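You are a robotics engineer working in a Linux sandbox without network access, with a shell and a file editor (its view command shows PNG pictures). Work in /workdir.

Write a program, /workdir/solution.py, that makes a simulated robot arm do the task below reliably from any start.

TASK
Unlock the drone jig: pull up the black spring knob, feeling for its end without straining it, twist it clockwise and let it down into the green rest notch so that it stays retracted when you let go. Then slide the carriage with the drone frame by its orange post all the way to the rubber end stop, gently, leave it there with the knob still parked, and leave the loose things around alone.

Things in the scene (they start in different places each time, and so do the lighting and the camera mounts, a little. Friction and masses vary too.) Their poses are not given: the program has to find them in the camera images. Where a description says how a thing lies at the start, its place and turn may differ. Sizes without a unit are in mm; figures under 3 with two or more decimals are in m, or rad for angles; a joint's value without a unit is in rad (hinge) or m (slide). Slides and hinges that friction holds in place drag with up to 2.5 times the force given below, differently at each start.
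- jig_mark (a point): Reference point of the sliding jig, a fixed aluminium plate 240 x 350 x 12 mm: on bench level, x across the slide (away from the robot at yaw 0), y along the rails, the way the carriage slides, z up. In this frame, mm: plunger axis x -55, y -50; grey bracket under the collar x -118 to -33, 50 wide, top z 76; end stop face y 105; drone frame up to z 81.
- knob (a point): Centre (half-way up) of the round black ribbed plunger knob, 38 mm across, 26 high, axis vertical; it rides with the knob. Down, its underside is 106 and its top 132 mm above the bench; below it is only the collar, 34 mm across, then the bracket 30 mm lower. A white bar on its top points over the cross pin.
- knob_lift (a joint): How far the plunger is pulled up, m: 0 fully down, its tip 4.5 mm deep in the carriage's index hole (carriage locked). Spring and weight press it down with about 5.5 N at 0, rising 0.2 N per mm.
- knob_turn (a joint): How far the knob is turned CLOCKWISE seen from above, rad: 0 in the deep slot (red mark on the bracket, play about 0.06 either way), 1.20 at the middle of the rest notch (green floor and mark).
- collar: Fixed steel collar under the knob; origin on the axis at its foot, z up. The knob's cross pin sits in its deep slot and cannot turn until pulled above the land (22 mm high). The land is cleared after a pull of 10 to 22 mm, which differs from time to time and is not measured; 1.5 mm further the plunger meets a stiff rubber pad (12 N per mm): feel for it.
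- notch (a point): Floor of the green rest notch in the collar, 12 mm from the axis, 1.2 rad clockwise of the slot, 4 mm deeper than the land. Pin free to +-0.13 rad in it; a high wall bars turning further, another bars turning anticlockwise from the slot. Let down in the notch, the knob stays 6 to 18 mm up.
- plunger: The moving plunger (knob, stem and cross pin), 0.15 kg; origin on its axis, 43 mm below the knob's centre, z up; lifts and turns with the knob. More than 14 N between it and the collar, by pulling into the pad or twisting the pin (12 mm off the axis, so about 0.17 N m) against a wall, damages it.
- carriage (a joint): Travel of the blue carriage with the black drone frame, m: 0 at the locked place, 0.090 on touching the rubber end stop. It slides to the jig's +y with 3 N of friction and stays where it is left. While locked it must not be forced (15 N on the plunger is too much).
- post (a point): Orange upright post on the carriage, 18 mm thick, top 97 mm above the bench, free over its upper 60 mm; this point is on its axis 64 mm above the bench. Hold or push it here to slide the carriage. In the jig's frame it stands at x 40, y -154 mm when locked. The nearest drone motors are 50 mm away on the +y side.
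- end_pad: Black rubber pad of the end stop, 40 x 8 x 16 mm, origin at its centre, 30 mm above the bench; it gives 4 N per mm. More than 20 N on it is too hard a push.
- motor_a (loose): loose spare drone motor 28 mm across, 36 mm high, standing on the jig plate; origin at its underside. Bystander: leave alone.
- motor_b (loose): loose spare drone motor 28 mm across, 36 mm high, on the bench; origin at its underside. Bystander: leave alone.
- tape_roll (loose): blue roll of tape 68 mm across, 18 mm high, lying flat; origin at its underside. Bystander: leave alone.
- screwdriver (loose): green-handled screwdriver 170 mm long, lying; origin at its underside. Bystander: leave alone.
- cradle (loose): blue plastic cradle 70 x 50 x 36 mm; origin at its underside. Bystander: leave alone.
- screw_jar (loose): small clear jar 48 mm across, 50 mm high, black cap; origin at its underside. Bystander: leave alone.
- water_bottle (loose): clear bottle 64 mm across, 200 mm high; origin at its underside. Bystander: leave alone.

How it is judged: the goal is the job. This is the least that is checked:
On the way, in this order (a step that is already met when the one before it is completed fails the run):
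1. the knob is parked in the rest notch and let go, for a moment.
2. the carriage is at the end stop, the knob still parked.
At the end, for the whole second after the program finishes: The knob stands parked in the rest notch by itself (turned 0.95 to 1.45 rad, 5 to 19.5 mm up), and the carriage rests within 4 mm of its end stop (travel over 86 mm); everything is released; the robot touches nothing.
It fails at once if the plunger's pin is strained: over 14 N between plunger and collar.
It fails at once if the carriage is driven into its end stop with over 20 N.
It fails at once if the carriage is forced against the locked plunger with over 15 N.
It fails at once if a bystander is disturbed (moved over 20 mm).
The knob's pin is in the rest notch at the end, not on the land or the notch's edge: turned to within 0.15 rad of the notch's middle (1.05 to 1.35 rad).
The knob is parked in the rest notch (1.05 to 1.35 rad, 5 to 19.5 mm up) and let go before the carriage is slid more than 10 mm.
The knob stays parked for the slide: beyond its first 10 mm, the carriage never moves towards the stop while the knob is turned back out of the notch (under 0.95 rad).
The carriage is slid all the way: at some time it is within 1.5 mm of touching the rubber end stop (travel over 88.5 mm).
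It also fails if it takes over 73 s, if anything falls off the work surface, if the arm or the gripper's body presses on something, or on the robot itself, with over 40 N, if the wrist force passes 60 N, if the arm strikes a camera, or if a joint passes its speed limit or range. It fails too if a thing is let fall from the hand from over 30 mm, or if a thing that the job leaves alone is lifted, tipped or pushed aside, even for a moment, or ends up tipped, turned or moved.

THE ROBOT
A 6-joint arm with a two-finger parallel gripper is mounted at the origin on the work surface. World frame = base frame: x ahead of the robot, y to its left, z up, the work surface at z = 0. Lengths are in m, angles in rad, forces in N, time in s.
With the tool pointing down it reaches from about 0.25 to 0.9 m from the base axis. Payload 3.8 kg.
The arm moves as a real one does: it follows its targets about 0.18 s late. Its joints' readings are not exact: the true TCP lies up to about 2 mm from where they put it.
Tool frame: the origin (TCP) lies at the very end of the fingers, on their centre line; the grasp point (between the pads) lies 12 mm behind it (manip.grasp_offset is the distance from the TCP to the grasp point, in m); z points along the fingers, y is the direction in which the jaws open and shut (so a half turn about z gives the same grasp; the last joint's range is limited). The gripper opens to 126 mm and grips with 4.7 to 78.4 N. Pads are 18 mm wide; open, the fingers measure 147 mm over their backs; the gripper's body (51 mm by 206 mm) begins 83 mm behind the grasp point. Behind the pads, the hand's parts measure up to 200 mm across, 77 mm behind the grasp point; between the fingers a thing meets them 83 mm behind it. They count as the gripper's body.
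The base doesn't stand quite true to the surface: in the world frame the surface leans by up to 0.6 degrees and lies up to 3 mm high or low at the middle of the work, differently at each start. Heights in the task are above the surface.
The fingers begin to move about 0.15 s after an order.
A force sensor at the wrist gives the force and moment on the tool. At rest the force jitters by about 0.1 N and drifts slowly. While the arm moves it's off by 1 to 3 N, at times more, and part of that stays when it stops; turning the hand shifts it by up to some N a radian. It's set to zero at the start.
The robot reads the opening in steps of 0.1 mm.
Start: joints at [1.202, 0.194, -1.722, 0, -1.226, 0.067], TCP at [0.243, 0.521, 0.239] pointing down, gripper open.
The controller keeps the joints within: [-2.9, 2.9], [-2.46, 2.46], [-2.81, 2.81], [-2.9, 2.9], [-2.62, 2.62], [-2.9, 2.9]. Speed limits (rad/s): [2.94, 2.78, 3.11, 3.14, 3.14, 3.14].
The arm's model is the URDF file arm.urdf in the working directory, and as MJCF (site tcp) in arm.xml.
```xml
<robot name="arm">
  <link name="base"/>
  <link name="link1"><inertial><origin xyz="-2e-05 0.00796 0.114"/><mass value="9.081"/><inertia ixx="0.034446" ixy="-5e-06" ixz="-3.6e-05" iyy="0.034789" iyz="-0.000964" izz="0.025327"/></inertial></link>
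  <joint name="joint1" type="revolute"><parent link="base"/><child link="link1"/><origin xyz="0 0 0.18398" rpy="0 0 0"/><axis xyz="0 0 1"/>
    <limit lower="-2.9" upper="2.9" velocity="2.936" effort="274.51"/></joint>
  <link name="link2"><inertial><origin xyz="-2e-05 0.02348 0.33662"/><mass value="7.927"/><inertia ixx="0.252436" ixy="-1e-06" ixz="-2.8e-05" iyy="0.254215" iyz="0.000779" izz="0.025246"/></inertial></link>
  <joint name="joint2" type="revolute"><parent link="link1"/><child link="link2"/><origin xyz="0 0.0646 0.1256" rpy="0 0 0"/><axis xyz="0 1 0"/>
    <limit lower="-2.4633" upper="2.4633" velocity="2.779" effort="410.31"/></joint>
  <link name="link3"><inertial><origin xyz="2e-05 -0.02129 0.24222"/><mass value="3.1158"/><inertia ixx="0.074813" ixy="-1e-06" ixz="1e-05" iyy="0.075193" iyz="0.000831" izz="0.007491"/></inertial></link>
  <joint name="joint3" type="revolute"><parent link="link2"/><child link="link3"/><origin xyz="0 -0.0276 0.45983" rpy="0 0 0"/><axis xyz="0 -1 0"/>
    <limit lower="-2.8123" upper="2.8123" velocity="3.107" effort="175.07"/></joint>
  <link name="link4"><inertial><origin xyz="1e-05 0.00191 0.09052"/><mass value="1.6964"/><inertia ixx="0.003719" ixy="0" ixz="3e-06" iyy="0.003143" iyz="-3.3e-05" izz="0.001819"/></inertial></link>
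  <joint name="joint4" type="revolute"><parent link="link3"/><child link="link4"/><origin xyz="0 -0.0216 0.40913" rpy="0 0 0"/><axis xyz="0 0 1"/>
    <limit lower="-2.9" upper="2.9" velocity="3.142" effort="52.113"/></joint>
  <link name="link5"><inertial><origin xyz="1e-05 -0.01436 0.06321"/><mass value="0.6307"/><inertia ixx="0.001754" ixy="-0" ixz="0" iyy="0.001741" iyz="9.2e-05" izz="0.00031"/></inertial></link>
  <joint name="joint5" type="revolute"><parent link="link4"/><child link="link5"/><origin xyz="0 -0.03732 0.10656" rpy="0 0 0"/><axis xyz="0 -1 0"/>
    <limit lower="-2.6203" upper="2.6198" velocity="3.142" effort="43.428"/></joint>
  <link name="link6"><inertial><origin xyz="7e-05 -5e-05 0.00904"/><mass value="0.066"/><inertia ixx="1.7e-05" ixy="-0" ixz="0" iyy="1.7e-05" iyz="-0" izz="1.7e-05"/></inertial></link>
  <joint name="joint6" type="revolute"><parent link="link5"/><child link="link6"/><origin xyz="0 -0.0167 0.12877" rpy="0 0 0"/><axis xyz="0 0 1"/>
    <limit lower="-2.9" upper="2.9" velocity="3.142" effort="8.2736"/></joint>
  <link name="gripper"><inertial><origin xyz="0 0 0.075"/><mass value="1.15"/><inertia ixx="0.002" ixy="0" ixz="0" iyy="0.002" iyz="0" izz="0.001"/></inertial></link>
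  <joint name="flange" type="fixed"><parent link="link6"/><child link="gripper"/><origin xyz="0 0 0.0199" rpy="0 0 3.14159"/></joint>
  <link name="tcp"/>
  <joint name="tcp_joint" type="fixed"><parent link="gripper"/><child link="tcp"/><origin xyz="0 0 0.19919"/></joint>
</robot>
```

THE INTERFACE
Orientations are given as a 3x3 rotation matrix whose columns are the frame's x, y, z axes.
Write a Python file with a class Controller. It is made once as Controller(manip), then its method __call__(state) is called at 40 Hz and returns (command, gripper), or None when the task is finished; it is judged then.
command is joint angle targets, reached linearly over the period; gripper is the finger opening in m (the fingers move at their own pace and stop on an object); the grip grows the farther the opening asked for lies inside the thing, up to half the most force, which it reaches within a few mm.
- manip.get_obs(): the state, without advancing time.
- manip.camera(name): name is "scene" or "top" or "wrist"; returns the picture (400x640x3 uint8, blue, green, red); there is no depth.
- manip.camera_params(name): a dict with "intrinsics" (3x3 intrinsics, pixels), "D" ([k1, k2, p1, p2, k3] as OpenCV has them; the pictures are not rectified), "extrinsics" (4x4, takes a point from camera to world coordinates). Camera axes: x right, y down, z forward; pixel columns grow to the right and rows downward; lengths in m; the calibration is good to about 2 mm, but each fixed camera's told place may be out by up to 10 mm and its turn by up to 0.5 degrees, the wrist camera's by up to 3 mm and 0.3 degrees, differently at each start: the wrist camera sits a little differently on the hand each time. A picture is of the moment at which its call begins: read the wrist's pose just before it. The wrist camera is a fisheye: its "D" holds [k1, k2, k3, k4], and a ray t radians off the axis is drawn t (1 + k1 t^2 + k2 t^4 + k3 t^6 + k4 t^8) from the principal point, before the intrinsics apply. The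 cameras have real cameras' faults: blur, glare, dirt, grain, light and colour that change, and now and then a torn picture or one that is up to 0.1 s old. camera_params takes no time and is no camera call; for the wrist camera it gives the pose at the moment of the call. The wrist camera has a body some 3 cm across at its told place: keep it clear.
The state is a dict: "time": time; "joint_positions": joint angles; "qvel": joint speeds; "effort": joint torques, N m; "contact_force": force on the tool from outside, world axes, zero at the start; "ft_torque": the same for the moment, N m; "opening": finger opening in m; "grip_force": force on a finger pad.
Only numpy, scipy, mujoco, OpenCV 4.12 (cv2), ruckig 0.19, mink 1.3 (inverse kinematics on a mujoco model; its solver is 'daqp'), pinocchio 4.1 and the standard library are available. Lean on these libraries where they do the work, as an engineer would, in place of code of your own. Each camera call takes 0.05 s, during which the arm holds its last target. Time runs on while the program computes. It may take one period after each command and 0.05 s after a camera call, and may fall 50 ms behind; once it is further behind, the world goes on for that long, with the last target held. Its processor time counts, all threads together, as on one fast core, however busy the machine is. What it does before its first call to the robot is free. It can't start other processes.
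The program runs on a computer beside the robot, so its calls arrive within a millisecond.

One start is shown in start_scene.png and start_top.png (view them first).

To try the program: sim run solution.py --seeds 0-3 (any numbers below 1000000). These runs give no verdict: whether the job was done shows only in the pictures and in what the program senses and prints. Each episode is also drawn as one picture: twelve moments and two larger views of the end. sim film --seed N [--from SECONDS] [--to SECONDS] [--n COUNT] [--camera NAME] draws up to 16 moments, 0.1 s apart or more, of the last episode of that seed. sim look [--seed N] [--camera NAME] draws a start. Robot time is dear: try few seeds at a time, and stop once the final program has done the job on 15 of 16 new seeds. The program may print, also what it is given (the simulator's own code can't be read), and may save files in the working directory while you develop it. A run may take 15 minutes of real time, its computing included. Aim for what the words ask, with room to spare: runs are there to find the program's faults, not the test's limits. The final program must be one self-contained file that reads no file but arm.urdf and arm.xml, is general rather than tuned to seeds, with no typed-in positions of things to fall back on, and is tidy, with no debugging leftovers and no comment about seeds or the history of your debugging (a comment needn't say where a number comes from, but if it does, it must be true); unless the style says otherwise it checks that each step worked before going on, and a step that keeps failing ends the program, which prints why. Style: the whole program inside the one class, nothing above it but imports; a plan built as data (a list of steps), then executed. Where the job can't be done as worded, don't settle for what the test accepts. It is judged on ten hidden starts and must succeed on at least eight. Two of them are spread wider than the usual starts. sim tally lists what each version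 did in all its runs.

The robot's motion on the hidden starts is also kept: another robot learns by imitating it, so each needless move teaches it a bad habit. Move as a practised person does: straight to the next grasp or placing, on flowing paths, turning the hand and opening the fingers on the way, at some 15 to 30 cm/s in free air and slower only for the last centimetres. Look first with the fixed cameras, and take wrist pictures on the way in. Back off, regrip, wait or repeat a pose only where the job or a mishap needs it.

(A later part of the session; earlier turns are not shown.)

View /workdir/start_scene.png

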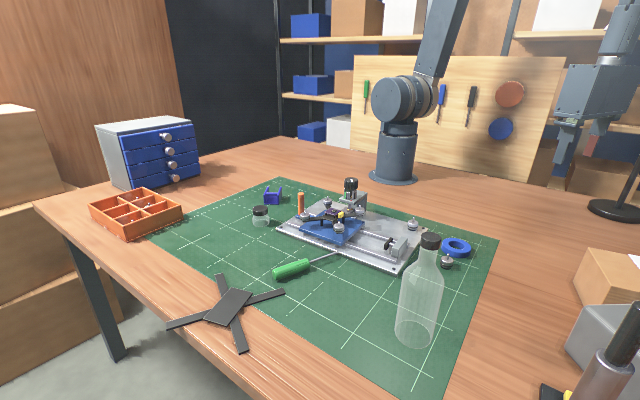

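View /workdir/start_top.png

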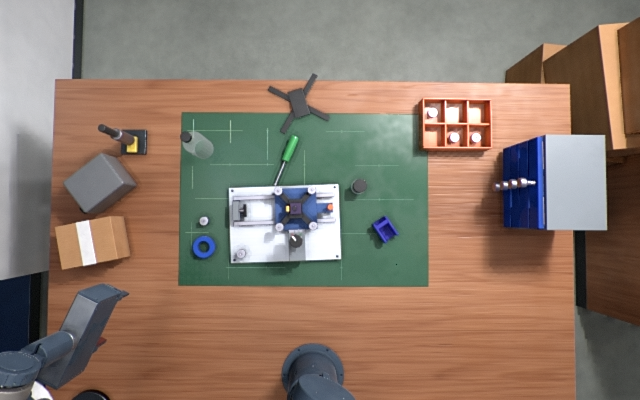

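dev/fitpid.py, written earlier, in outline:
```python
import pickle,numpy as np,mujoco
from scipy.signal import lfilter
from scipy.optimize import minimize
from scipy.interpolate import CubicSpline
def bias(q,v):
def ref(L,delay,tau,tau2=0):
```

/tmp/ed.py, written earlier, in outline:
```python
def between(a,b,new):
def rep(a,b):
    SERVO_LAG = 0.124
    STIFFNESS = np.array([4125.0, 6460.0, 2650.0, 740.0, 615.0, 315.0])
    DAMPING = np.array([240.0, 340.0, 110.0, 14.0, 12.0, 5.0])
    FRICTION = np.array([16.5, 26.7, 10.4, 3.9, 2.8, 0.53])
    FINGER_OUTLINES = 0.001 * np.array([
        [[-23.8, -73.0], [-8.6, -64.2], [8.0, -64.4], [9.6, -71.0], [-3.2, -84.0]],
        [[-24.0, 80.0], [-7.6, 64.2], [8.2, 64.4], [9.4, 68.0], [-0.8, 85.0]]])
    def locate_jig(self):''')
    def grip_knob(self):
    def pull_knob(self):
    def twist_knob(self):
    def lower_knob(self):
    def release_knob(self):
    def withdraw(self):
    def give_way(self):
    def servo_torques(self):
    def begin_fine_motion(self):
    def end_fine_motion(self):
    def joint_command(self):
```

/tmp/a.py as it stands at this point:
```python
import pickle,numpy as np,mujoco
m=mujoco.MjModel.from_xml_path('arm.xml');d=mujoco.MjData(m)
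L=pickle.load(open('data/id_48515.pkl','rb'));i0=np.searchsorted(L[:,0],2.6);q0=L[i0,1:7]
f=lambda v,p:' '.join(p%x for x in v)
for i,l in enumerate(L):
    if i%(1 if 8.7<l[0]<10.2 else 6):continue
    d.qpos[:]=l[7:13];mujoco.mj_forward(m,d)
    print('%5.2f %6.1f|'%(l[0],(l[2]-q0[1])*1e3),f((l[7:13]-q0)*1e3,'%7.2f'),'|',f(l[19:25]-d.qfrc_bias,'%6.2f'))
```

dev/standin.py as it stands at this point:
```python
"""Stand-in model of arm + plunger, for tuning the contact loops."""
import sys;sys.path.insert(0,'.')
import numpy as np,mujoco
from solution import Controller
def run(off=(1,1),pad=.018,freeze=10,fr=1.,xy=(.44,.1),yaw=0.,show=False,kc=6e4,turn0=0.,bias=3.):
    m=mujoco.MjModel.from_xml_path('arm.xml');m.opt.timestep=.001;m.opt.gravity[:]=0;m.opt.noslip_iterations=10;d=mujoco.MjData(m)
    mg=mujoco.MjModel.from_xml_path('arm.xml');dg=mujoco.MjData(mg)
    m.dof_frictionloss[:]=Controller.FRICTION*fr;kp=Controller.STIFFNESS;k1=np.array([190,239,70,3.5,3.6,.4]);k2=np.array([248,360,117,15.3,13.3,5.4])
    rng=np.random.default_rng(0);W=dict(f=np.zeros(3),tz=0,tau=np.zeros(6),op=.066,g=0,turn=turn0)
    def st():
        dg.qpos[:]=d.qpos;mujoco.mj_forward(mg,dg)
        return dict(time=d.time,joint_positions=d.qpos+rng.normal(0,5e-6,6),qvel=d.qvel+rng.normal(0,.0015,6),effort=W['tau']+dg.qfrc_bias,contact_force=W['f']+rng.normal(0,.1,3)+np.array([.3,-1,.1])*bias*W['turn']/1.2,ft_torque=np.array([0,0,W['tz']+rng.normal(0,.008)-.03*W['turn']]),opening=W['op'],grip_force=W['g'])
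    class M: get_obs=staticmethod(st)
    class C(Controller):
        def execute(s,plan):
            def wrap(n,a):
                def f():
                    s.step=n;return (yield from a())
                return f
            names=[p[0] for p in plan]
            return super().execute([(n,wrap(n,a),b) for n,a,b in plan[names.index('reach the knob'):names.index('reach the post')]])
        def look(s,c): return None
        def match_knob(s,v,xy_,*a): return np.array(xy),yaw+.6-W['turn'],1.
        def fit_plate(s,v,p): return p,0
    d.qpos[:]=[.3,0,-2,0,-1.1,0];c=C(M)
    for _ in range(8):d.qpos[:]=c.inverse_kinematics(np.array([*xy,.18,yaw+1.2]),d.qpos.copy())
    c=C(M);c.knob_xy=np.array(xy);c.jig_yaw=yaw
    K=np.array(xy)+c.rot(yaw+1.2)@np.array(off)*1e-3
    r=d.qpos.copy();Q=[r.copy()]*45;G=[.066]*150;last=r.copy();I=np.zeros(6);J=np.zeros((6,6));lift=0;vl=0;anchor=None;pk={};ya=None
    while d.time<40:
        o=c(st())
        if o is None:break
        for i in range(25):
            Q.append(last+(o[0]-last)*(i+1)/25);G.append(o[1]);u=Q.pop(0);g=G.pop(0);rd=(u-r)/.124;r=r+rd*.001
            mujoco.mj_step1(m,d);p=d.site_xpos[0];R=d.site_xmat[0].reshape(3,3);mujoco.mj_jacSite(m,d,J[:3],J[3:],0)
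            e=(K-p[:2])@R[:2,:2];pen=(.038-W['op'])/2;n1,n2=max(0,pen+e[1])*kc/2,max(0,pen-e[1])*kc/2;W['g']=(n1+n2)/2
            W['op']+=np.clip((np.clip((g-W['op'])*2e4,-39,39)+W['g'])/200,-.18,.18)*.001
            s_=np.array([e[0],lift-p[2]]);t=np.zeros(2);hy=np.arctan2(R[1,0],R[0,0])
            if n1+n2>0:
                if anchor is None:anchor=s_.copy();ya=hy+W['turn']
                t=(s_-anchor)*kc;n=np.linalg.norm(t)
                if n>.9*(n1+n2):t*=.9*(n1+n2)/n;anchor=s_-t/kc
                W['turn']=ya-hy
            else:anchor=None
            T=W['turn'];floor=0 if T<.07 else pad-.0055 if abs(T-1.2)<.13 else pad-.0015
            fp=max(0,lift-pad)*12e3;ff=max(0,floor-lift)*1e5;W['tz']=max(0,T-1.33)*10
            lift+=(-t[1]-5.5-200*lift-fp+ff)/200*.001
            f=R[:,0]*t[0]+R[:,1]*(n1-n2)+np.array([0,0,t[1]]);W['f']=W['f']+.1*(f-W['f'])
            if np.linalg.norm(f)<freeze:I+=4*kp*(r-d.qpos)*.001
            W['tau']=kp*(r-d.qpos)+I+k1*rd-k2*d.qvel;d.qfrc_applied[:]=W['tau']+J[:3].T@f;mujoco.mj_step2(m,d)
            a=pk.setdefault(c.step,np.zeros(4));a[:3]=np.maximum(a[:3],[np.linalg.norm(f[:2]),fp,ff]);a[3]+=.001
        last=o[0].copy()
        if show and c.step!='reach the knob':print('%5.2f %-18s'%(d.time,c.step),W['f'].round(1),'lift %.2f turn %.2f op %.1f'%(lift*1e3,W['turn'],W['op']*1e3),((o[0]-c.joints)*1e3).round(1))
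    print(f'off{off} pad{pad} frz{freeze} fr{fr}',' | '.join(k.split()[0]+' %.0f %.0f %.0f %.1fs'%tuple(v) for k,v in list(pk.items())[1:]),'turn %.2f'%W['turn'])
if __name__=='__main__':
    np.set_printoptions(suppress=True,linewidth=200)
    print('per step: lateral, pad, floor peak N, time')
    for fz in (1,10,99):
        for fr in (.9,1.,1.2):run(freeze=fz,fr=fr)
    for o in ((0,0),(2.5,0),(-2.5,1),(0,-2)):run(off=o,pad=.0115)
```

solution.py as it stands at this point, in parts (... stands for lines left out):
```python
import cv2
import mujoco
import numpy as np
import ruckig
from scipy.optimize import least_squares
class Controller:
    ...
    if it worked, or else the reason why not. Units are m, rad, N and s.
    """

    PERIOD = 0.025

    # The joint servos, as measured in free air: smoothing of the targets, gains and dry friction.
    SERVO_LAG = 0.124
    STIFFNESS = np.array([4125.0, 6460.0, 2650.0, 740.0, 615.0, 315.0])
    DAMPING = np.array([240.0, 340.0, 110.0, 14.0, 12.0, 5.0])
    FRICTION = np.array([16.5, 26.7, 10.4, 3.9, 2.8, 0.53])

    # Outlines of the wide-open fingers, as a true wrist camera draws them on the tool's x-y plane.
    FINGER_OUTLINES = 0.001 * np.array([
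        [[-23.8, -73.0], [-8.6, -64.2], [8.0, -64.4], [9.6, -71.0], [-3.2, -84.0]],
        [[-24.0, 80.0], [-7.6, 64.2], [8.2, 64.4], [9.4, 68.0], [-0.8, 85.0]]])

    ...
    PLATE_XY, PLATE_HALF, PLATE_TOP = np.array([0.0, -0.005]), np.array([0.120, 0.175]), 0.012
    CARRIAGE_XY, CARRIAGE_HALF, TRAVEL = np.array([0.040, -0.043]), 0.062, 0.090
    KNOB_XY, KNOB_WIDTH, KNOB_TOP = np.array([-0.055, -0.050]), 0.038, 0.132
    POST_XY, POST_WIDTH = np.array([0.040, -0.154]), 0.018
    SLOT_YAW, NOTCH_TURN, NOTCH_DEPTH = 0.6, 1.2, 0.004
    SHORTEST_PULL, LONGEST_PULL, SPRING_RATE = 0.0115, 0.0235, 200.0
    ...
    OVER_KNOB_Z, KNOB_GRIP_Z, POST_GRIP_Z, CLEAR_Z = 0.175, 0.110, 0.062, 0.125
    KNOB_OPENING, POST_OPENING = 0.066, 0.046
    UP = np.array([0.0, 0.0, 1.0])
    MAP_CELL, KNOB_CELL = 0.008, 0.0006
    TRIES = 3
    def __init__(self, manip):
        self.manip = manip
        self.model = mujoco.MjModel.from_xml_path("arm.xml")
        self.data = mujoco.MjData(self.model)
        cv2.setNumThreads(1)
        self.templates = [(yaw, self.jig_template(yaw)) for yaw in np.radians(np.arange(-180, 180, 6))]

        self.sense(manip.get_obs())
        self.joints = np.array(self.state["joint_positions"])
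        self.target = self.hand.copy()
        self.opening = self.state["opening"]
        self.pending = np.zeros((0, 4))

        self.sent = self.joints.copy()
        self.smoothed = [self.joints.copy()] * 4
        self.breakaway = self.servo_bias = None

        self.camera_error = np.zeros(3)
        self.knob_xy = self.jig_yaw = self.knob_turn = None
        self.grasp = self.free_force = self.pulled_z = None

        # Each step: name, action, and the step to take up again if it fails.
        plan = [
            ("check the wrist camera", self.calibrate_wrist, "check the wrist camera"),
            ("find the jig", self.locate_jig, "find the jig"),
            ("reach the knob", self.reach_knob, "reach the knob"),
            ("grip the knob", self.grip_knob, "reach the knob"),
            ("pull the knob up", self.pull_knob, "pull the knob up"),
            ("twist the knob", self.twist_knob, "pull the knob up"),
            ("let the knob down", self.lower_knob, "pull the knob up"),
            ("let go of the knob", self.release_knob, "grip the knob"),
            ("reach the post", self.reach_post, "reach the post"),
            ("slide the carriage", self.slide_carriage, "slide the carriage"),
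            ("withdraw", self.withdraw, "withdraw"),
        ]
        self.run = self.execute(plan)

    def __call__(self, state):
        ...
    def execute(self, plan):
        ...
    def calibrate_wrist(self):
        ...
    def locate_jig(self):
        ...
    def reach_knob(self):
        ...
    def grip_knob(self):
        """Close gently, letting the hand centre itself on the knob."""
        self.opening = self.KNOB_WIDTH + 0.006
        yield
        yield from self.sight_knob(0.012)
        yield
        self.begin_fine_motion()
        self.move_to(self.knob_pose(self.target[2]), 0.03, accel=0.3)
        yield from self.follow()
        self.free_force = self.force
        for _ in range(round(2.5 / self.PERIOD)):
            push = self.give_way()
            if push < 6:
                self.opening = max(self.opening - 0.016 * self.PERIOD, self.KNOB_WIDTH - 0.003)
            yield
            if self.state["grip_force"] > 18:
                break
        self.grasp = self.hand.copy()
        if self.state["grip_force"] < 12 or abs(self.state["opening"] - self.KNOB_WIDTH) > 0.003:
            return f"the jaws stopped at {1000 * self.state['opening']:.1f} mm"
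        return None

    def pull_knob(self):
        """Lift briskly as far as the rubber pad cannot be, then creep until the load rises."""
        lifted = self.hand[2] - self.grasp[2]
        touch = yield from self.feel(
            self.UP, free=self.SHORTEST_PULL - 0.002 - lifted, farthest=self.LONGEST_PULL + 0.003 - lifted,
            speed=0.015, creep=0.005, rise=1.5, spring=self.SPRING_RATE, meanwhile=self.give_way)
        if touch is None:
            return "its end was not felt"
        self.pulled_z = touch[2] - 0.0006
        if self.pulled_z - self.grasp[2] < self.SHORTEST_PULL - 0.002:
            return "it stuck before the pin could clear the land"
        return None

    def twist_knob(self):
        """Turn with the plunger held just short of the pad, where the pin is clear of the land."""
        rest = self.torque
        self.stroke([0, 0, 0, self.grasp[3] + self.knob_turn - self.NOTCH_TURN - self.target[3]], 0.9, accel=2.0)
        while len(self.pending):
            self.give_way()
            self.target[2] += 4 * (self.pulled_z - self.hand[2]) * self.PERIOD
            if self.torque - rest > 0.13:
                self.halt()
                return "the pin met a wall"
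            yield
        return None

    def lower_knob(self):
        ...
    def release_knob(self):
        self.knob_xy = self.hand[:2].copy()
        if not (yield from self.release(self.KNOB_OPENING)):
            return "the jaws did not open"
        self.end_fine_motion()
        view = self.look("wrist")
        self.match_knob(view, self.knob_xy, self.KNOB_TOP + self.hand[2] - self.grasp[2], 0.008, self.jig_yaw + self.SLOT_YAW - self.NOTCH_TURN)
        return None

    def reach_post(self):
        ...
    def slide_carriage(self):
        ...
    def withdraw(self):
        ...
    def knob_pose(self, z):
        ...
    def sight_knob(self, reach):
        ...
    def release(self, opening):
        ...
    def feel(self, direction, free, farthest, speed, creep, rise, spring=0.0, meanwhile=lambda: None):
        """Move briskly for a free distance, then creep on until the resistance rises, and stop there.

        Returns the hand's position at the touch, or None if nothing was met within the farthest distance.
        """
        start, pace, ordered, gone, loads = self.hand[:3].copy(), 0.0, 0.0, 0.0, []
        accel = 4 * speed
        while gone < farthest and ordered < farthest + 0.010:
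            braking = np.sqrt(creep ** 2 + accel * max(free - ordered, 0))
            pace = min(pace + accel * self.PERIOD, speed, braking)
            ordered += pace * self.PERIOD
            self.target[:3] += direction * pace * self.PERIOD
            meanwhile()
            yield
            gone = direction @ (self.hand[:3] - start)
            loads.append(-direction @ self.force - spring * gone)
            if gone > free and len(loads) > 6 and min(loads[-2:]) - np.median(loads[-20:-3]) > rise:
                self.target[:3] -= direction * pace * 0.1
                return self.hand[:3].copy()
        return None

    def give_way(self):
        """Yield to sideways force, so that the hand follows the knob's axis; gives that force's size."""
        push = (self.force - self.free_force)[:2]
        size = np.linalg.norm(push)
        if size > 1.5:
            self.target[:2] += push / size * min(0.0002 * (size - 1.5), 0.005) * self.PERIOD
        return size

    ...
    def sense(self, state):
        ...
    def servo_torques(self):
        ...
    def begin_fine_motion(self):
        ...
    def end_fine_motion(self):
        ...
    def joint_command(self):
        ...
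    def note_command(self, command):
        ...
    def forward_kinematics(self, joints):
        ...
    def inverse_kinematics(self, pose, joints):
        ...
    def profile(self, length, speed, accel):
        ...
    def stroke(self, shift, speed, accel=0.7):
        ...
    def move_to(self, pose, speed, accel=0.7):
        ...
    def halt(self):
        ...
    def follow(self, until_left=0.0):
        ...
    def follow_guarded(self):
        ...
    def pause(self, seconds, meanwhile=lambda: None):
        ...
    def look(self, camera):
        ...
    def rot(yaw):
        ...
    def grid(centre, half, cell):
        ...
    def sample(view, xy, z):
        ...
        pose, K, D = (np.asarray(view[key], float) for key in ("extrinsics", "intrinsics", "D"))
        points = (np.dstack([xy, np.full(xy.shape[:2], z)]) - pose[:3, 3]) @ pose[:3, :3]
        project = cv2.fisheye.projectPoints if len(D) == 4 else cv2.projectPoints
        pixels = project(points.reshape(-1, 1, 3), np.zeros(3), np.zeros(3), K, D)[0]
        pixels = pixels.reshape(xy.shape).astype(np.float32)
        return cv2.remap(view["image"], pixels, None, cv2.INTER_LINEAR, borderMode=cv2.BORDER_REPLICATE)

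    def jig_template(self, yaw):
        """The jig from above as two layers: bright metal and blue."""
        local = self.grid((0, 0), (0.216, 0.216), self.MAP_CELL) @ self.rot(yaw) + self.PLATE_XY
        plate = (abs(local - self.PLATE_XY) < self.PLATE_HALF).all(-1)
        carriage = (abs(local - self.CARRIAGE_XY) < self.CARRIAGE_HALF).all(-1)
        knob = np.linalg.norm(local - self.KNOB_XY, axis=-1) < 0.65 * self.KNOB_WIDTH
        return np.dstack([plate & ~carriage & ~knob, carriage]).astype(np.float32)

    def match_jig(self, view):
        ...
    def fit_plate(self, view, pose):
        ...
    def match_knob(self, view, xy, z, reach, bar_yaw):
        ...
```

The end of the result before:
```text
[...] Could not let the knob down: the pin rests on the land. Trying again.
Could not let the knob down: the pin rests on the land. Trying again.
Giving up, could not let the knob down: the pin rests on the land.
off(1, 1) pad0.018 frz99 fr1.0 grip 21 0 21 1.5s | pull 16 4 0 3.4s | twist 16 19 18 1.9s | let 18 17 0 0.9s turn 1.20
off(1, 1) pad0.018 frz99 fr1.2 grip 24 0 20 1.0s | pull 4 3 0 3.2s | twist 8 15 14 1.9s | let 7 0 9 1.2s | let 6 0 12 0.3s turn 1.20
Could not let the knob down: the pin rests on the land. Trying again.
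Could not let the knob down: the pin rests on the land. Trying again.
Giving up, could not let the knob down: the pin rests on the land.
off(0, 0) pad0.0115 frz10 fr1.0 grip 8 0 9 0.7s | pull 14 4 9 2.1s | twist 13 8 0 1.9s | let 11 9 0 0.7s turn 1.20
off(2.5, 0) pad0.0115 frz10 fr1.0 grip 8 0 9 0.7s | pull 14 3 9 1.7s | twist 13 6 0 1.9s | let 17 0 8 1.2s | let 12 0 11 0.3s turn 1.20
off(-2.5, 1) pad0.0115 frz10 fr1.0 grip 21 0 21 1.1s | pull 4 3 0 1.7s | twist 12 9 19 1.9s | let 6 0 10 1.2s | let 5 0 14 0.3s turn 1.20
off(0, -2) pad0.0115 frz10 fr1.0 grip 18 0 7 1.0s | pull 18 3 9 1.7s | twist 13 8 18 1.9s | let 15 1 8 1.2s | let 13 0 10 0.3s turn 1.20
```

```bash
cd /workdir; grep -c match_outline solution.py; python -c "
import sys;sys.path.insert(0,'dev')
from standin import *
np.set_printoptions(suppress=True,linewidth=200)
run(freeze=99,show=True)" | awk 'NR%3==0'
```

```text
1
 1.50 grip the knob      [0. 0. 0.] lift -0.05 turn 0.00 op 66.0 [ 0.5 -0.6  0.6  0.  -1.8  0. ]
 1.57 grip the knob      [0. 0. 0.] lift -0.05 turn 0.00 op 66.0 [-0.1 -0.6  0.6 -0.  -1.6  0. ]
 1.65 grip the knob      [0. 0. 0.] lift -0.05 turn 0.00 op 52.5 [-0.2 -0.6  0.5  0.  -1.1  0. ]
 1.72 grip the knob      [0. 0. 0.] lift -0.05 turn 0.00 op 42.5 [-0.1 -0.7  0.4 -0.  -0.6  0. ]
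 1.80 grip the knob      [0. 0. 0.] lift -0.05 turn 0.00 op 41.2 [ 0.  -0.6  0.5 -0.  -0.3  0. ]
 1.87 grip the knob      [-2.6  1.2  0.1] lift -0.06 turn 0.00 op 40.1 [ 0.  -0.5  0.4  0.  -0.1  0. ]
 1.95 grip the knob      [-8.7 11.7  4.9] lift -0.11 turn 0.00 op 39.1 [ 5.4 -8.6  0.2  0.  -0.2  0. ]
 2.02 grip the knob      [-15.4  12.   10.6] lift -0.17 turn 0.00 op 38.1 [  4.8 -10.5  -0.3   0.   -0.2   0. ]
 2.10 grip the knob      [-12.   -0.5  11.3] lift -0.16 turn -0.00 op 37.5 [ 3.6 -7.7 -0.7  0.3 -0.2  0. ]
 2.17 grip the knob      [-4.  -9.1 -1.2] lift -0.03 turn -0.00 op 37.5 [-7.  -4.2 -0.6  0.6 -0.3  0. ]
 2.25 grip the knob      [ 0.8 -7.6 -6.2] lift 0.21 turn -0.00 op 37.5 [-8.8 -0.9 -0.2  0.8 -0.3  0. ]
 2.32 grip the knob      [-0.4 -2.1 -5.5] lift 0.23 turn -0.00 op 37.5 [-6.7 -0.3 -0.5  0.8 -0.4  0. ]
 2.40 grip the knob      [-6.7 14.5 -5.3] lift 0.19 turn 0.00 op 37.5 [ 8.  -0.5 -0.7  0.9 -0.4  0. ]
 2.47 grip the knob      [-6.4 13.6 -5.5] lift 0.18 turn 0.00 op 37.5 [ 7.9 -1.4 -1.   0.9 -0.5  0. ]
 2.55 grip the knob      [-3.2  6.5 -5.5] lift 0.17 turn 0.00 op 37.1 [ 6.9 -1.9 -1.   1.  -0.3  0. ]
 2.62 grip the knob      [  3.7 -12.9  -5.6] lift 0.15 turn -0.00 op 37.1 [-5.  -2.1 -0.9  1.  -0.4  0. ]
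 2.70 grip the knob      [  4.2 -12.9  -5.5] lift 0.14 turn -0.00 op 37.1 [-8.5  1.4  2.6  0.9 -0.8  0. ]
 2.77 grip the knob      [ 3.3 -8.7 -5.5] lift 0.14 turn -0.00 op 36.9 [-7.5  3.   4.4  0.7 -1.1  0. ]
 2.85 grip the knob      [-3.  13.4 -5.5] lift 0.14 turn 0.00 op 36.9 [ 1.7  2.4  3.8  0.5 -1.1  0. ]
 2.92 grip the knob      [-2.9 13.8 -5.5] lift 0.12 turn 0.00 op 36.9 [ 9.   0.6  2.1  0.5 -0.8  0. ]
 3.00 pull the knob up   [-1.7 10.2 -5.4] lift 0.11 turn 0.00 op 36.6 [ 7.6 -4.5  1.9  0.6 -9.2  0. ]
 3.07 pull the knob up   [  4.2 -11.3  -5.5] lift 0.08 turn 0.00 op 36.6 [  0.3  -8.8   3.6   0.7 -11.9   0. ]
 3.15 pull the knob up   [  5.1 -12.5  -5.9] lift 0.13 turn -0.00 op 36.6 [-8.9 -8.1  2.4  0.7 -8.8  0. ]
 3.22 pull the knob up   [  6.3 -10.7  -7.6] lift 0.65 turn -0.00 op 36.6 [-7.9 -5.9  1.1  0.6 -5.6  0. ]
 3.30 pull the knob up   [-0.7  9.2 -8.5] lift 1.60 turn 0.00 op 36.6 [-4.6 -3.7  0.5  0.4 -3.8  0. ]
 3.37 pull the knob up   [-1.8 14.  -8.5] lift 2.58 turn 0.00 op 36.6 [ 9.7 -2.3  0.5  0.4 -2.9  0. ]
 3.45 pull the knob up   [-1.3 13.4 -8.5] lift 3.48 turn 0.00 op 36.6 [ 8.  -1.5  0.3  0.5 -2.3  0. ]
 3.52 pull the knob up   [ 4.  -4.6 -8.5] lift 4.31 turn 0.00 op 36.6 [ 5.3 -1.3  0.   0.6 -1.8  0. ]
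 3.60 pull the knob up   [  6.3 -12.2  -8.7] lift 5.15 turn -0.00 op 36.6 [-9.5 -1.  -0.1  0.7 -1.2  0. ]
 3.67 pull the knob up   [  6.3 -12.1  -9. ] lift 6.01 turn -0.00 op 36.6 [-8.  -0.4 -0.3  0.6 -0.6  0. ]
 3.75 pull the knob up   [ 1.4  2.7 -9.1] lift 6.86 turn 0.00 op 36.6 [-5.7 -0.1 -0.4  0.4 -0.1  0. ]
 3.82 pull the knob up   [-2.3 13.3 -8.7] lift 7.58 turn 0.00 op 36.6 [ 9.6  0.2 -0.8  0.4  0.4  0. ]
 3.90 pull the knob up   [-2.5 13.1 -8.2] lift 8.10 turn 0.00 op 36.6 [ 8.   0.5 -0.9  0.4  0.8  0. ]
 3.97 pull the knob up   [ 1.1  1.5 -7.9] lift 8.42 turn 0.00 op 36.6 [ 6.3  0.4 -1.   0.5  0.7  0. ]
 4.05 pull the knob up   [  5.6 -12.3  -8.1] lift 8.70 turn -0.00 op 36.6 [-9.   0.5 -0.9  0.7  0.7  0. ]
 4.12 pull the knob up   [  5.7 -12.6  -8.3] lift 9.04 turn -0.00 op 36.6 [-7.9  0.5 -0.9  0.6  0.6  0. ]
 4.20 pull the knob up   [ 2.8 -3.5 -8.5] lift 9.44 turn -0.00 op 36.6 [-6.4  0.5 -0.9  0.4  0.6  0. ]
 4.27 pull the knob up   [-2.7 13.5 -8.4] lift 9.81 turn 0.00 op 36.6 [ 7.7  0.5 -1.   0.3  0.6  0. ]
 4.35 pull the knob up   [-2.7 13.1 -8.5] lift 10.18 turn 0.00 op 36.6 [ 8.1  0.5 -1.1  0.3  0.6  0. ]
 4.42 pull the knob up   [-0.7  6.8 -8.5] lift 10.52 turn 0.00 op 36.6 [ 7.   0.6 -1.1  0.5  0.5  0. ]
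 4.50 pull the knob up   [  5.6 -12.8  -8.7] lift 10.89 turn -0.00 op 36.6 [-4.6  0.4 -1.   0.6  0.6  0. ]
 4.57 pull the knob up   [  5.6 -13.   -8.8] lift 11.27 turn -0.00 op 36.6 [-8.5  0.5 -1.   0.6  0.5  0. ]
 4.65 pull the knob up   [ 4.2 -8.8 -8.8] lift 11.65 turn -0.00 op 36.6 [-7.4  0.6 -1.1  0.5  0.5  0. ]
 4.72 pull the knob up   [-2.9 13.5 -8.8] lift 12.01 turn 0.00 op 36.6 [ 2.2  0.6 -1.1  0.3  0.5  0. ]
 4.80 pull the knob up   [-3.  14.  -8.9] lift 12.34 turn 0.00 op 36.6 [ 8.9  0.3 -1.1  0.4  0.5  0. ]
 4.87 pull the knob up   [-2.  10.6 -9. ] lift 12.69 turn 0.00 op 36.6 [ 7.5  0.4 -1.2  0.5  0.4  0. ]
 4.95 pull the knob up   [  4.9 -11.   -9.1] lift 13.08 turn 0.00 op 36.6 [ 0.4  0.3 -1.3  0.7  0.5  0. ]
 5.03 pull the knob up   [  5.2 -11.9  -9.2] lift 13.47 turn -0.00 op 36.6 [-8.9  0.6 -1.2  0.7  0.4  0. ]
 5.10 pull the knob up   [  4.7 -10.7  -9.2] lift 13.84 turn -0.00 op 36.6 [-7.6  0.5 -1.2  0.6  0.5  0. ]
 5.18 pull the knob up   [-1.6  9.  -9.3] lift 14.20 turn 0.00 op 36.6 [-4.9  0.5 -1.2  0.4  0.4  0. ]
 5.25 pull the knob up   [-3.1 13.8 -9.3] lift 14.54 turn 0.00 op 36.6 [ 9.9  0.6 -1.3  0.4  0.5  0. ]
 5.33 pull the knob up   [-2.8 13.1 -9.4] lift 14.88 turn 0.00 op 36.6 [ 8.   0.4 -1.3  0.5  0.4  0. ]
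 5.40 pull the knob up   [ 3.2 -5.7 -9.5] lift 15.22 turn 0.00 op 36.6 [ 5.3  0.5 -1.2  0.7  0.4  0. ]
 5.48 pull the knob up   [  5.3 -12.8  -9.7] lift 15.62 turn -0.00 op 36.6 [-9.6  0.5 -1.4  0.7  0.4  0. ]
 5.55 pull the knob up   [  5.2 -12.7  -9.7] lift 16.01 turn -0.00 op 36.6 [-8.   0.7 -1.3  0.5  0.4  0. ]
 5.63 pull the knob up   [ 0.2  3.  -9.7] lift 16.36 turn 0.00 op 36.6 [-5.6  0.7 -1.2  0.4  0.4  0. ]
 5.70 pull the knob up   [-3.  12.8 -9.7] lift 16.69 turn 0.00 op 36.6 [ 9.6  0.6 -1.3  0.3  0.4  0. ]
 5.78 pull the knob up   [-3.  12.9 -9.9] lift 17.05 turn 0.00 op 36.6 [ 8.2  0.5 -1.4  0.5  0.3  0. ]
 5.85 pull the knob up   [  1.1   0.2 -10. ] lift 17.42 turn 0.00 op 36.6 [ 5.9  0.5 -1.4  0.6  0.3  0. ]
 5.93 pull the knob up   [  5.2 -12.4 -10.1] lift 17.81 turn -0.00 op 36.6 [-9.1  0.7 -1.4  0.6  0.3  0. ]
 6.00 pull the knob up   [  5.4 -12.8 -11.3] lift 18.15 turn -0.00 op 36.6 [-8.2  0.7 -1.4  0.6  0.3  0. ]
 6.08 twist the knob     [  2.9  -2.8 -13.7] lift 18.37 turn 0.00 op 36.6 [ -6.5  16.5 -15.9   0.5  18.3   0. ]
 6.15 twist the knob     [ -0.6  13.5 -14.2] lift 18.42 turn 0.00 op 36.6 [  8.   10.8 -10.9   0.3  13.    0. ]
 6.23 twist the knob     [ -3.1  12.9 -11.7] lift 18.25 turn 0.00 op 36.6 [ 8.1  8.4 -8.6  0.5  9.1  0. ]
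 6.30 twist the knob     [-0.8  5.9 -5.2] lift 17.09 turn 0.01 op 36.6 [ 6.7 -1.4 -2.7  0.6 -2.9  0. ]
 6.38 twist the knob     [  7.8 -11.3  -8.6] lift 16.37 turn 0.02 op 36.6 [ -5.9  -9.7   8.9   0.8 -10.    0. ]
 6.45 twist the knob     [  8.6 -10.5 -10.1] lift 16.52 turn 0.04 op 36.6 [-8.2 -7.3  6.5  0.7 -6.5  0. ]
 6.53 twist the knob     [  5.5  -6.4 -16.7] lift 18.34 turn 0.07 op 36.6 [-7.4  1.7  2.8  0.5 -1.6  0. ]
 6.60 twist the knob     [ -3.2  11.  -28.8] lift 19.60 turn 0.11 op 36.6 [  3.3  11.7 -12.6   0.3  14.7   0. ]
 6.68 twist the knob     [ -5.   11.2 -26.3] lift 19.45 turn 0.16 op 36.6 [  8.7   9.8 -10.8   0.6  10.7   0. ]
 6.75 twist the knob     [-6.2 10.1 -7. ] lift 17.98 turn 0.22 op 36.6 [ 7.5  5.7 -7.7  0.8  5.2  0. ]
 6.83 twist the knob     [ 3.1 -9.6 -0.6] lift 16.39 turn 0.28 op 36.6 [  1.9 -10.6   5.1   1.2 -13.9   0. ]
 6.90 twist the knob     [ 0.3 -9.6  5.5] lift 16.36 turn 0.35 op 36.6 [ -9.1  -8.7   7.3   1.2 -10.6   0. ]
 6.98 twist the knob     [  5.5  -4.7 -12.9] lift 17.12 turn 0.42 op 36.6 [-7.5 -5.1  5.   1.1 -5.9  0. ]
 7.05 twist the knob     [ -1.9   9.1 -23.3] lift 19.02 turn 0.48 op 36.6 [-4.4 10.5 -5.5  0.8 12.9  0. ]
 7.13 twist the knob     [ -4.8  12.2 -26.2] lift 19.40 turn 0.55 op 36.6 [  9.6  10.6 -11.6   0.9  11.8   0. ]
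 7.20 twist the knob     [ -7.2  13.2 -18.1] lift 18.84 turn 0.62 op 36.6 [ 8.1  7.9 -9.6  1.1  7.8  0. ]
 7.28 twist the knob     [-2.1 -0.6 -3.6] lift 16.99 turn 0.68 op 36.6 [ 5.7 -3.1 -6.   1.4 -3.2  0. ]
 7.35 twist the knob     [ 2.2 -7.6  9.2] lift 16.32 turn 0.75 op 36.6 [ -8.8  -9.7   8.7   1.6 -12.6   0. ]
 7.43 twist the knob     [ 3.1 -4.6 -1.1] lift 16.46 turn 0.82 op 36.6 [-7.9 -7.6  6.5  1.5 -9.   0. ]
 7.50 twist the knob     [  1.8   4.  -14.6] lift 18.01 turn 0.89 op 36.6 [-5.8 -3.2  3.2  1.2 -3.9  0. ]
 7.58 twist the knob     [ -5.   13.2 -25.7] lift 19.32 turn 0.95 op 36.6 [  8.9  12.7 -11.7   1.2  13.6   0. ]
 7.65 twist the knob     [ -4.6  14.7 -24.1] lift 19.26 turn 1.01 op 36.6 [  8.6  10.2 -10.7   1.3  10.1   0. ]
 7.73 twist the knob     [-5.8  6.7 -8. ] lift 18.06 turn 1.07 op 36.6 [ 6.7  5.8 -8.   1.7  5.1  0. ]
 7.80 twist the knob     [ 2.3 -8.6 -4.6] lift 16.17 turn 1.11 op 36.6 [ -5.9 -10.7   4.3   2.  -14.2   0. ]
 7.88 twist the knob     [ 7.1 -5.4 -8.7] lift 15.80 turn 1.15 op 36.6 [ -8.1  -8.8   7.7   1.9 -11.2   0. ]
 7.95 twist the knob     [  5.8  -1.3 -12.7] lift 16.54 turn 1.17 op 36.6 [-6.8 -5.6  5.3  1.9 -6.6  0. ]
 8.03 let the knob down  [ -3.7  16.  -21.4] lift 18.82 turn 1.19 op 36.6 [4.2 8.5 1.1 1.8 8.4 0. ]
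 8.10 let the knob down  [ -6.9  13.5 -26.6] lift 19.43 turn 1.20 op 36.6 [  8.8  10.5 -11.6   1.9  12.    0. ]
 8.18 let the knob down  [ -7.7  10.9 -22.8] lift 19.18 turn 1.20 op 36.6 [  8.    8.  -10.9   2.1   7.8   0. ]
 8.25 let the knob down  [-0.7 -9.4 -5.1] lift 17.71 turn 1.20 op 36.6 [ 0.6  4.5 -7.8  2.2  3.4  0. ]
 8.30 pull the knob up   [ 2.3 -9.3 -5.2] lift 16.67 turn 1.20 op 36.6 [ -9.1 -13.1   9.1   2.3 -16.5   0. ]
 8.38 pull the knob up   [ 5.1 -8.2 -8.7] lift 16.18 turn 1.20 op 36.6 [ -7.8  -8.3   6.3   2.1 -11.7   0. ]
 8.45 pull the knob up   [  3.1   5.9 -12.8] lift 16.93 turn 1.20 op 36.6 [-5.4 -6.1  4.6  1.9 -7.1  0. ]
 8.53 let the knob down  [ -3.7  14.9 -22.2] lift 18.95 turn 1.20 op 36.6 [ 9.8 10.8 -8.8  1.9 11.8  0. ]
 8.60 let the knob down  [ -4.8  14.4 -21.4] lift 19.02 turn 1.20 op 36.6 [ 8.3  9.3 -9.4  1.9  9.4  0. ]
 8.68 let the knob down  [ -3.7   3.8 -10.2] lift 18.21 turn 1.20 op 36.6 [ 6.5  5.7 -6.6  2.1  5.2  0. ]
 8.75 let the knob down  [ 2.2 -8.7 -5.5] lift 16.71 turn 1.20 op 36.6 [-8.2  3.  -4.3  2.2  2.4  0. ]
 8.80 pull the knob up   [ 3.8 -9.  -7.1] lift 16.14 turn 1.20 op 36.6 [ -8.5 -12.7  10.3   2.2 -15.3   0. ]
 8.88 pull the knob up   [ 2.6 -6.5 -9.4] lift 16.14 turn 1.20 op 36.6 [ -7.1  -8.7   7.    2.  -10.3   0. ]
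 8.95 let the knob down  [ -1.8  15.3 -14.8] lift 17.54 turn 1.20 op 36.6 [ -0.   11.2 -11.    1.9  12.6   0. ]
 9.03 let the knob down  [ -6.7  14.3 -20.7] lift 18.93 turn 1.20 op 36.6 [ 9.5  8.8 -9.1  1.9 10.3  0. ]
 9.10 let the knob down  [ -6.5  12.8 -17.8] lift 18.76 turn 1.20 op 36.6 [ 7.9  8.1 -8.4  2.1  7.3  0. ]
 9.18 let the knob down  [-0.1 -5.9 -4.7] lift 17.42 turn 1.20 op 36.6 [ 4.6  4.5 -5.4  2.1  3.4  0. ]
off(1, 1) pad0.018 frz99 fr1.0 grip 21 0 21 1.5s | pull 16 4 0 3.4s | twist 16 19 18 1.9s | let 18 17 0 0.9s turn 1.20
```

```bash
cd /workdir; cat > dev/fit2.py <<'E'
from fitpid import *
L=pickle.load(open('data/id_48515.pkl','rb'));E=L[:,19:25]-np.array([bias(l[7:13],0) for l in L])
sh=-np.expm1(-.025/.124);S=[L[0,1:7]]*4;sent=S[0];R=[]
for l in L: R.append(S);S=S[1:]+[S[-1]+sh*((sent+l[1:7])/2-S[-1])];sent=l[1:7]
R=np.array(R);k=L[:,0]>2.5
for j in range(6):
    e=R[:,1,j]-L[:,7+j];A=np.c_[e,(np.cumsum(e)-e/2)*.025,(R[:,2,j]-R[:,0,j])/.05,-L[:,13+j],np.ones(len(e))]
    x=np.linalg.lstsq(A[k],E[k,j],rcond=None)[0];print(j,x,(A@x-E[:,j])[k].std())
E
python dev/fit2.py
cat > dev/ed.py <<'E'
class Ed:
    def __init__(s,f='solution.py'): s.f=f;s.s=open(f).read()
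    def between(s,a,b,new):
        i=s.s.index(a);j=s.s.index(b,i);s.s=s.s[:i]+new+s.s[j:]
    def rep(s,a,b):
        assert s.s.count(a)==1,a
        s.s=s.s.replace(a,b)
    def save(s): open(s.f,'w').write(s.s)
E
sed -n '/def sense/,/def forward_kin/p' solution.py
```

```text
0 [ 3909.06  16110.04    247.18    264.313    -1.475] 1.0064697395559172
1 [ 5901.775 24183.911   320.711   356.949  -187.823] 1.571385562461932
2 [ 2480.035 10401.412    98.375   116.42    -52.041] 0.5701058101649409
3 [ 729.688 3116.536    8.633   14.6      0.502] 0.15700680885912285
4 [ 597.008 2588.194    7.804   12.263   -4.81 ] 0.1436081638950882
5 [ 283.422 1524.579    1.956    4.417   -2.915] 0.07295554779930795
    def sense(self, state):
        self.state = state
        position, self.axes = self.forward_kinematics(state["joint_positions"])
        self.hand = np.append(position, np.arctan2(self.axes[1, 0], self.axes[0, 0]))
        self.force = np.array(state["contact_force"])
        self.torque = state["ft_torque"][2]

    def servo_torques(self):
        """The motors' torque beyond gravity, and the part of it that their integrators have built up."""
        self.data.qpos[:] = self.state["joint_positions"]
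        mujoco.mj_forward(self.model, self.data)
        torque = self.state["effort"] - self.data.qfrc_bias
        before, now, after = self.smoothed[:3]
        error = now - self.state["joint_positions"]
        error_rate = (after - before) / (2 * self.PERIOD) - self.state["qvel"]
        return torque, torque - self.STIFFNESS * error - self.DAMPING * error_rate

    def begin_fine_motion(self):
        torque, self.servo_bias = self.servo_torques()
        self.breakaway = np.clip(torque, -self.FRICTION, self.FRICTION) * 0.9

    def end_fine_motion(self):
        self.breakaway = None

    def joint_command(self):
        """Joint targets for the hand's target.

        Dry friction gives each joint some 8 mrad of dead band, too much for work on the knob. In fine
        motion the targets are therefore offset by what it takes to break each joint free the way it is to go.
        """
        previous, self.joints = self.joints, self.inverse_kinematics(self.target, self.joints)
        command = self.joints
        if self.breakaway is not None:
            step = self.joints - previous
            self.breakaway += (0.9 * self.FRICTION * np.sign(step) - self.breakaway) * -np.expm1(-abs(step) / 1e-4)
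            self.servo_bias += 0.5 * (self.servo_torques()[1] - self.servo_bias)
            wanted = self.joints + (self.breakaway - self.servo_bias) / self.STIFFNESS
            command = np.append((2 * wanted - self.smoothed[-1])[:5], self.joints[5])
        self.note_command(command)
        return command

    def note_command(self, command):
        """Keep track of the smoothed targets that the servos will be following."""
        share, latest = -np.expm1(-self.PERIOD / self.SERVO_LAG), self.smoothed[-1]
        self.smoothed = self.smoothed[1:] + [latest + share * ((self.sent + command) / 2 - latest)]
        self.sent = command

    def forward_kinematics(self, joints):
```

```bash
cd /workdir; cat > /tmp/ed2.py <<'E'
import sys;sys.path.insert(0,'dev')
from ed import Ed
e=Ed()
e.between("    STIFFNESS =","    FRICTION =","""    STIFFNESS = np.array([3900.0, 5900.0, 2480.0, 730.0, 600.0, 285.0])
    FEEDFORWARD = np.array([247.0, 321.0, 98.0, 8.6, 7.8, 2.0])
    DAMPING = np.array([264.0, 357.0, 116.0, 14.6, 12.3, 4.4])
    INTEGRAL_RATE, INTEGRAL_FORCE_LIMIT = 4.1, 10.0
    C, E0, LEAD, H, G, AHEAD, LOAD = 0.85, 2e-4, 1.5, 0.05, 3e-5, 0.05, 1.0
""")
e.between("        error_rate = (after","    def joint_command","""        lead = self.FEEDFORWARD * (after - before) / (2 * self.PERIOD) - self.DAMPING * self.state["qvel"]
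        return torque, torque - self.STIFFNESS * error - lead

""")
e.between("        previous, self.joints =","        self.note_command(command)","""        command = self.joints = self.inverse_kinematics(self.target, self.joints)
        if self.fine:
            actual = self.state["joint_positions"] + self.AHEAD * self.state["qvel"]
            wound = self.servo_torques()[1] / self.STIFFNESS
            if np.linalg.norm(self.force) < self.INTEGRAL_FORCE_LIMIT:
                ahead = np.array([0.0125, 0.025, 0.0125 + self.H]) @ (self.smoothed[1:] - actual)
                wound += self.INTEGRAL_RATE * ahead
            breakaway = self.C * self.FRICTION / self.STIFFNESS * np.tanh((self.joints - actual) / self.E0)
            wanted = self.joints + breakaway - wound
            command = np.append((wanted + self.LEAD * (wanted - self.smoothed[-1]))[:5], self.joints[5])
""")
e.rep("self.breakaway = self.servo_bias = None","self.fine = False")
e.rep("self.begin_fine_motion()","self.fine = True")
e.rep("self.end_fine_motion()","self.fine = False")
e.between("        if size > 1.5:","        return size","""        self.target[:2] = self.hand[:2] + self.G * push * max(1 - 1.5 / (size + 1e-9), 0)
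""")
e.rep("            self.target[2] += 4 * (self.pulled_z - self.hand[2]) * self.PERIOD\n","")
e.rep("self.pulled_z = touch[2] - 0.0006","self.pulled_z = self.target[2] = touch[2] - 0.0006")
e.rep("self.target[:3] -= direction * pace * 0.1","self.target[:3] += direction * (direction @ (self.hand - self.target)[:3])")
e.rep("    def jig_template(self",'''    def match_outline(self, view, outline):
        """The shift that lays an outline in the plane z = 0 on the strongest edges."""
        cell, reach = 0.00025, 22
        area = self.grid(outline.mean(0), (0.032, 0.024), cell)
        colour = cv2.GaussianBlur(np.sqrt(self.sample(view, area, 0.0)), (0, 0), 2)
        along_x, along_y = np.gradient(colour, axis=(0, 1))
        scores = 0
        for a, b in zip(outline[:-1], outline[1:]):
            across = along_x * (b - a)[1] - along_y * (b - a)[0]
            cells = np.round((np.linspace(a, b, 20) - area[0, 0]) / cell).astype(int)
            edge = sum(across[i - reach:i + reach + 1, j - reach:j + reach + 1] for i, j in cells)
            scores = scores + np.sqrt(np.linalg.norm(edge, axis=-1))
        return (np.array(np.unravel_index(scores.argmax(), scores.shape)) - reach) * cell

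    def jig_template(self''')
e.save()
e=Ed('dev/standin.py')
e.rep("kp=Controller.STIFFNESS","kp=np.array([4125,6460,2650,740,615,315.])")
e.rep("bias=3.):","bias=3.,par={}):")
e.rep("    d.qpos[:]=[.3,0","    for k_,v_ in par.items():setattr(C,k_,v_)\n    d.qpos[:]=[.3,0")
e.rep("if np.linalg.norm(f)<freeze","if np.linalg.norm(W['f']+np.array([.3,-1,.1])*bias*W['turn']/1.2)<freeze")
e.s=e.s[:e.s.index("    print(f'off{off}")]+'''    return f'off{off} pad{pad} frz{freeze} fr{fr} '+' | '.join(k.split()[0]+' %.0f %.0f %.0f %.1fs'%tuple(v) for k,v in list(pk.items())[1:])+' turn %.2f'%W['turn'],np.array(list(pk.values())[1:])
CASES=[dict(freeze=fz,fr=fr) for fz in (10,1,99) for fr in (.9,1.,1.2)]+[dict(off=o,pad=.0115) for o in ((0,0),(2.5,0),(-2.5,1))]
def job(a):
    import io,contextlib
    b=io.StringIO()
    with contextlib.redirect_stdout(b):r=run(**a)
    return r[0]+(' RETRY' if 'ould not' in b.getvalue() else ''),r[1]
if __name__=='__main__':
    from multiprocessing import Pool
    print('per step: lateral, pad, floor peak N, time')
    with Pool(4) as P:
        for a in sys.argv[1:]:
            print(a)
            for r in P.map(job,[dict(c,par=eval('dict(%s)'%a)) for c in CASES]):print(' ',r[0])
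'''
e.save()
E
python /tmp/ed2.py; export OMP_NUM_THREADS=1; time python dev/standin.py "" "C=.75,E0=4e-4" "LEAD=1,H=.06,G=1.5e-5,E0=3e-4"
```

```text
per step: lateral, pad, floor peak N, time

  off(1, 1) pad0.018 frz10 fr0.9 grip 15 0 17 0.9s | pull 5 3 9 2.9s | twist 15 5 0 1.9s | let 10 0 14 1.1s | let 5 0 18 0.3s turn 1.20
  off(1, 1) pad0.018 frz10 fr1.0 grip 17 0 18 0.9s | pull 5 3 13 3.0s | twist 12 5 0 1.9s | let 8 0 9 1.1s | let 4 0 13 0.3s turn 1.20
  off(1, 1) pad0.018 frz10 fr1.2 grip 22 0 21 1.0s | pull 6 4 14 3.2s | twist 11 5 0 1.9s | let 10 0 10 1.2s | let 7 0 13 0.3s turn 1.20
  off(1, 1) pad0.018 frz1 fr0.9 grip 15 0 16 0.9s | pull 7 0 10 2.0s | twist 12 0 433 1.9s | let 9 0 8 0.8s | let 5 0 13 0.3s turn 1.20
  off(1, 1) pad0.018 frz1 fr1.0 grip 17 0 24 0.9s | pull 7 0 19 2.0s | twist 18 0 532 1.9s | let 13 0 8 0.8s | let 4 0 12 0.3s turn 1.20
  off(1, 1) pad0.018 frz1 fr1.2 grip 22 0 21 1.0s | pull 9 0 12 4.2s | twist 22 0 658 1.9s | let 15 0 8 1.2s turn 1.20 RETRY
  off(1, 1) pad0.018 frz99 fr0.9 grip 15 0 15 0.9s | pull 4 3 7 2.9s | twist 17 5 0 1.9s | let 8 0 11 1.1s | let 6 0 17 0.3s turn 1.20
  off(1, 1) pad0.018 frz99 fr1.0 grip 17 0 17 0.9s | pull 5 3 10 3.0s | twist 11 5 0 1.9s | let 15 0 9 1.1s | let 1 0 12 0.3s turn 1.20
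  off(1, 1) pad0.018 frz99 fr1.2 grip 22 0 20 0.9s | pull 6 3 9 3.1s | twist 13 5 0 1.9s | let 11 0 10 1.2s | let 8 0 14 0.3s turn 1.20
  off(0, 0) pad0.0115 frz10 fr1.0 grip 6 0 7 0.7s | pull 6 3 8 1.7s | twist 7 5 0 1.9s | let 4 0 11 1.2s | let 6 0 13 0.3s turn 1.20
  off(2.5, 0) pad0.0115 frz10 fr1.0 grip 6 0 7 0.7s | pull 6 3 8 1.7s | twist 14 5 0 1.9s | let 7 0 11 1.2s | let 5 0 14 0.3s turn 1.20
  off(-2.5, 1) pad0.0115 frz10 fr1.0 grip 17 0 18 0.9s | pull 5 3 13 1.7s | twist 15 5 0 1.9s | let 3 0 11 1.2s | let 4 0 14 0.3s turn 1.20
C=.75,E0=4e-4
  off(1, 1) pad0.018 frz10 fr0.9 grip 18 0 19 1.0s | pull 5 4 14 3.0s | twist 12 6 0 1.9s | let 8 0 13 1.2s | let 7 0 15 0.3s turn 1.20
  off(1, 1) pad0.018 frz10 fr1.0 grip 20 0 20 1.0s | pull 5 3 9 3.1s | twist 11 5 0 1.9s | let 8 0 9 1.2s | let 6 0 13 0.3s turn 1.20
  off(1, 1) pad0.018 frz10 fr1.2 grip 25 0 20 5.1s | pull 8 4 15 3.3s | twist 12 5 0 1.9s | let 10 0 11 1.3s | let 9 0 14 0.3s turn 1.20 RETRY
  off(1, 1) pad0.018 frz1 fr0.9 grip 18 0 20 1.0s | pull 6 0 17 2.2s | twist 18 0 337 1.9s | let 8 0 10 0.8s | let 7 0 13 0.3s turn 1.20
  off(1, 1) pad0.018 frz1 fr1.0 grip 20 0 20 1.0s | pull 7 0 11 1.9s | twist 20 0 562 1.9s | let 10 0 11 0.8s | let 5 0 13 0.3s turn 1.20
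  off(1, 1) pad0.018 frz1 fr1.2 grip 25 0 20 5.1s | pull 9 0 15 3.3s | twist 14 0 443 1.9s | let 10 0 10 0.9s | let 10 0 14 0.3s turn 1.20 RETRY
  off(1, 1) pad0.018 frz99 fr0.9 grip 18 0 19 0.9s | pull 6 4 10 3.0s | twist 12 6 0 1.9s | let 8 0 13 1.2s | let 6 0 15 0.3s turn 1.20
  off(1, 1) pad0.018 frz99 fr1.0 grip 20 0 19 0.9s | pull 5 3 10 3.1s | twist 13 5 0 1.9s | let 10 0 12 1.2s | let 8 0 15 0.3s turn 1.20
  off(1, 1) pad0.018 frz99 fr1.2 grip 23 0 19 1.0s | pull 7 3 6 3.2s | twist 14 5 0 1.9s | let 11 0 9 1.3s | let 11 0 13 0.3s turn 1.20
  off(0, 0) pad0.0115 frz10 fr1.0 grip 10 0 8 0.7s | pull 8 3 8 1.8s | twist 9 5 0 1.9s | let 4 0 10 1.2s | let 4 0 14 0.3s turn 1.20
  off(2.5, 0) pad0.0115 frz10 fr1.0 grip 10 0 8 0.7s | pull 8 3 8 1.8s | twist 18 5 0 1.9s | let 13 0 10 1.2s | let 4 0 14 0.3s turn 1.20
  off(-2.5, 1) pad0.0115 frz10 fr1.0 grip 20 0 20 1.0s | pull 5 4 9 1.8s | twist 17 5 0 1.9s | let 8 0 12 1.2s | let 4 0 15 0.3s turn 1.20
LEAD=1,H=.06,G=1.5e-5,E0=3e-4
  off(1, 1) pad0.018 frz10 fr0.9 grip 21 0 19 1.0s | pull 4 3 5 2.9s | twist 16 5 0 1.9s | let 11 0 8 1.1s | let 3 0 11 0.3s turn 1.20
  off(1, 1) pad0.018 frz10 fr1.0 grip 22 0 19 1.0s | pull 5 4 6 3.0s | twist 9 6 0 1.9s | let 6 0 12 1.2s | let 4 0 15 0.3s turn 1.20
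  off(1, 1) pad0.018 frz10 fr1.2 grip 25 0 18 5.1s | pull 9 3 13 3.2s | twist 11 5 0 1.9s | let 10 0 11 1.3s | let 7 0 14 0.3s turn 1.20 RETRY
  off(1, 1) pad0.018 frz1 fr0.9 grip 21 0 19 1.0s | pull 6 0 6 2.1s | twist 16 0 388 1.9s | let 11 0 12 0.8s | let 7 0 14 0.3s turn 1.20
  off(1, 1) pad0.018 frz1 fr1.0 grip 22 0 19 1.0s | pull 7 0 8 1.9s | twist 19 0 608 1.9s | let 9 0 10 0.8s | let 9 0 13 0.3s turn 1.20
  off(1, 1) pad0.018 frz1 fr1.2 grip 25 0 18 5.1s | pull 11 0 14 4.9s | twist 16 0 647 1.9s | let 10 10 11 1.4s turn 1.20 RETRY
  off(1, 1) pad0.018 frz99 fr0.9 grip 21 0 16 0.9s | pull 4 3 5 2.9s | twist 12 5 0 1.9s | let 7 0 9 1.1s | let 6 0 12 0.3s turn 1.20
  off(1, 1) pad0.018 frz99 fr1.0 grip 21 0 19 1.0s | pull 6 4 8 3.0s | twist 15 6 0 1.9s | let 10 0 11 1.2s | let 8 0 14 0.3s turn 1.20
  off(1, 1) pad0.018 frz99 fr1.2 grip 25 0 18 1.0s | pull 7 3 5 3.2s | twist 15 5 0 1.9s | let 12 0 11 1.3s | let 10 0 14 0.3s turn 1.20
  off(0, 0) pad0.0115 frz10 fr1.0 grip 7 0 6 0.7s | pull 6 3 6 1.7s | twist 8 5 0 1.9s | let 2 0 10 1.2s | let 3 0 14 0.3s turn 1.20
  off(2.5, 0) pad0.0115 frz10 fr1.0 grip 7 0 6 0.7s | pull 6 3 6 1.7s | twist 19 5 0 1.9s | let 10 0 8 1.2s | let 4 0 13 0.3s turn 1.20
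  off(-2.5, 1) pad0.0115 frz10 fr1.0 grip 22 0 19 1.0s | pull 5 3 6 1.7s | twist 20 5 0 1.9s | let 10 0 11 1.2s | let 3 0 14 0.3s turn 1.20

real	0m5.619s
user	0m18.632s
sys	0m0.303s
```

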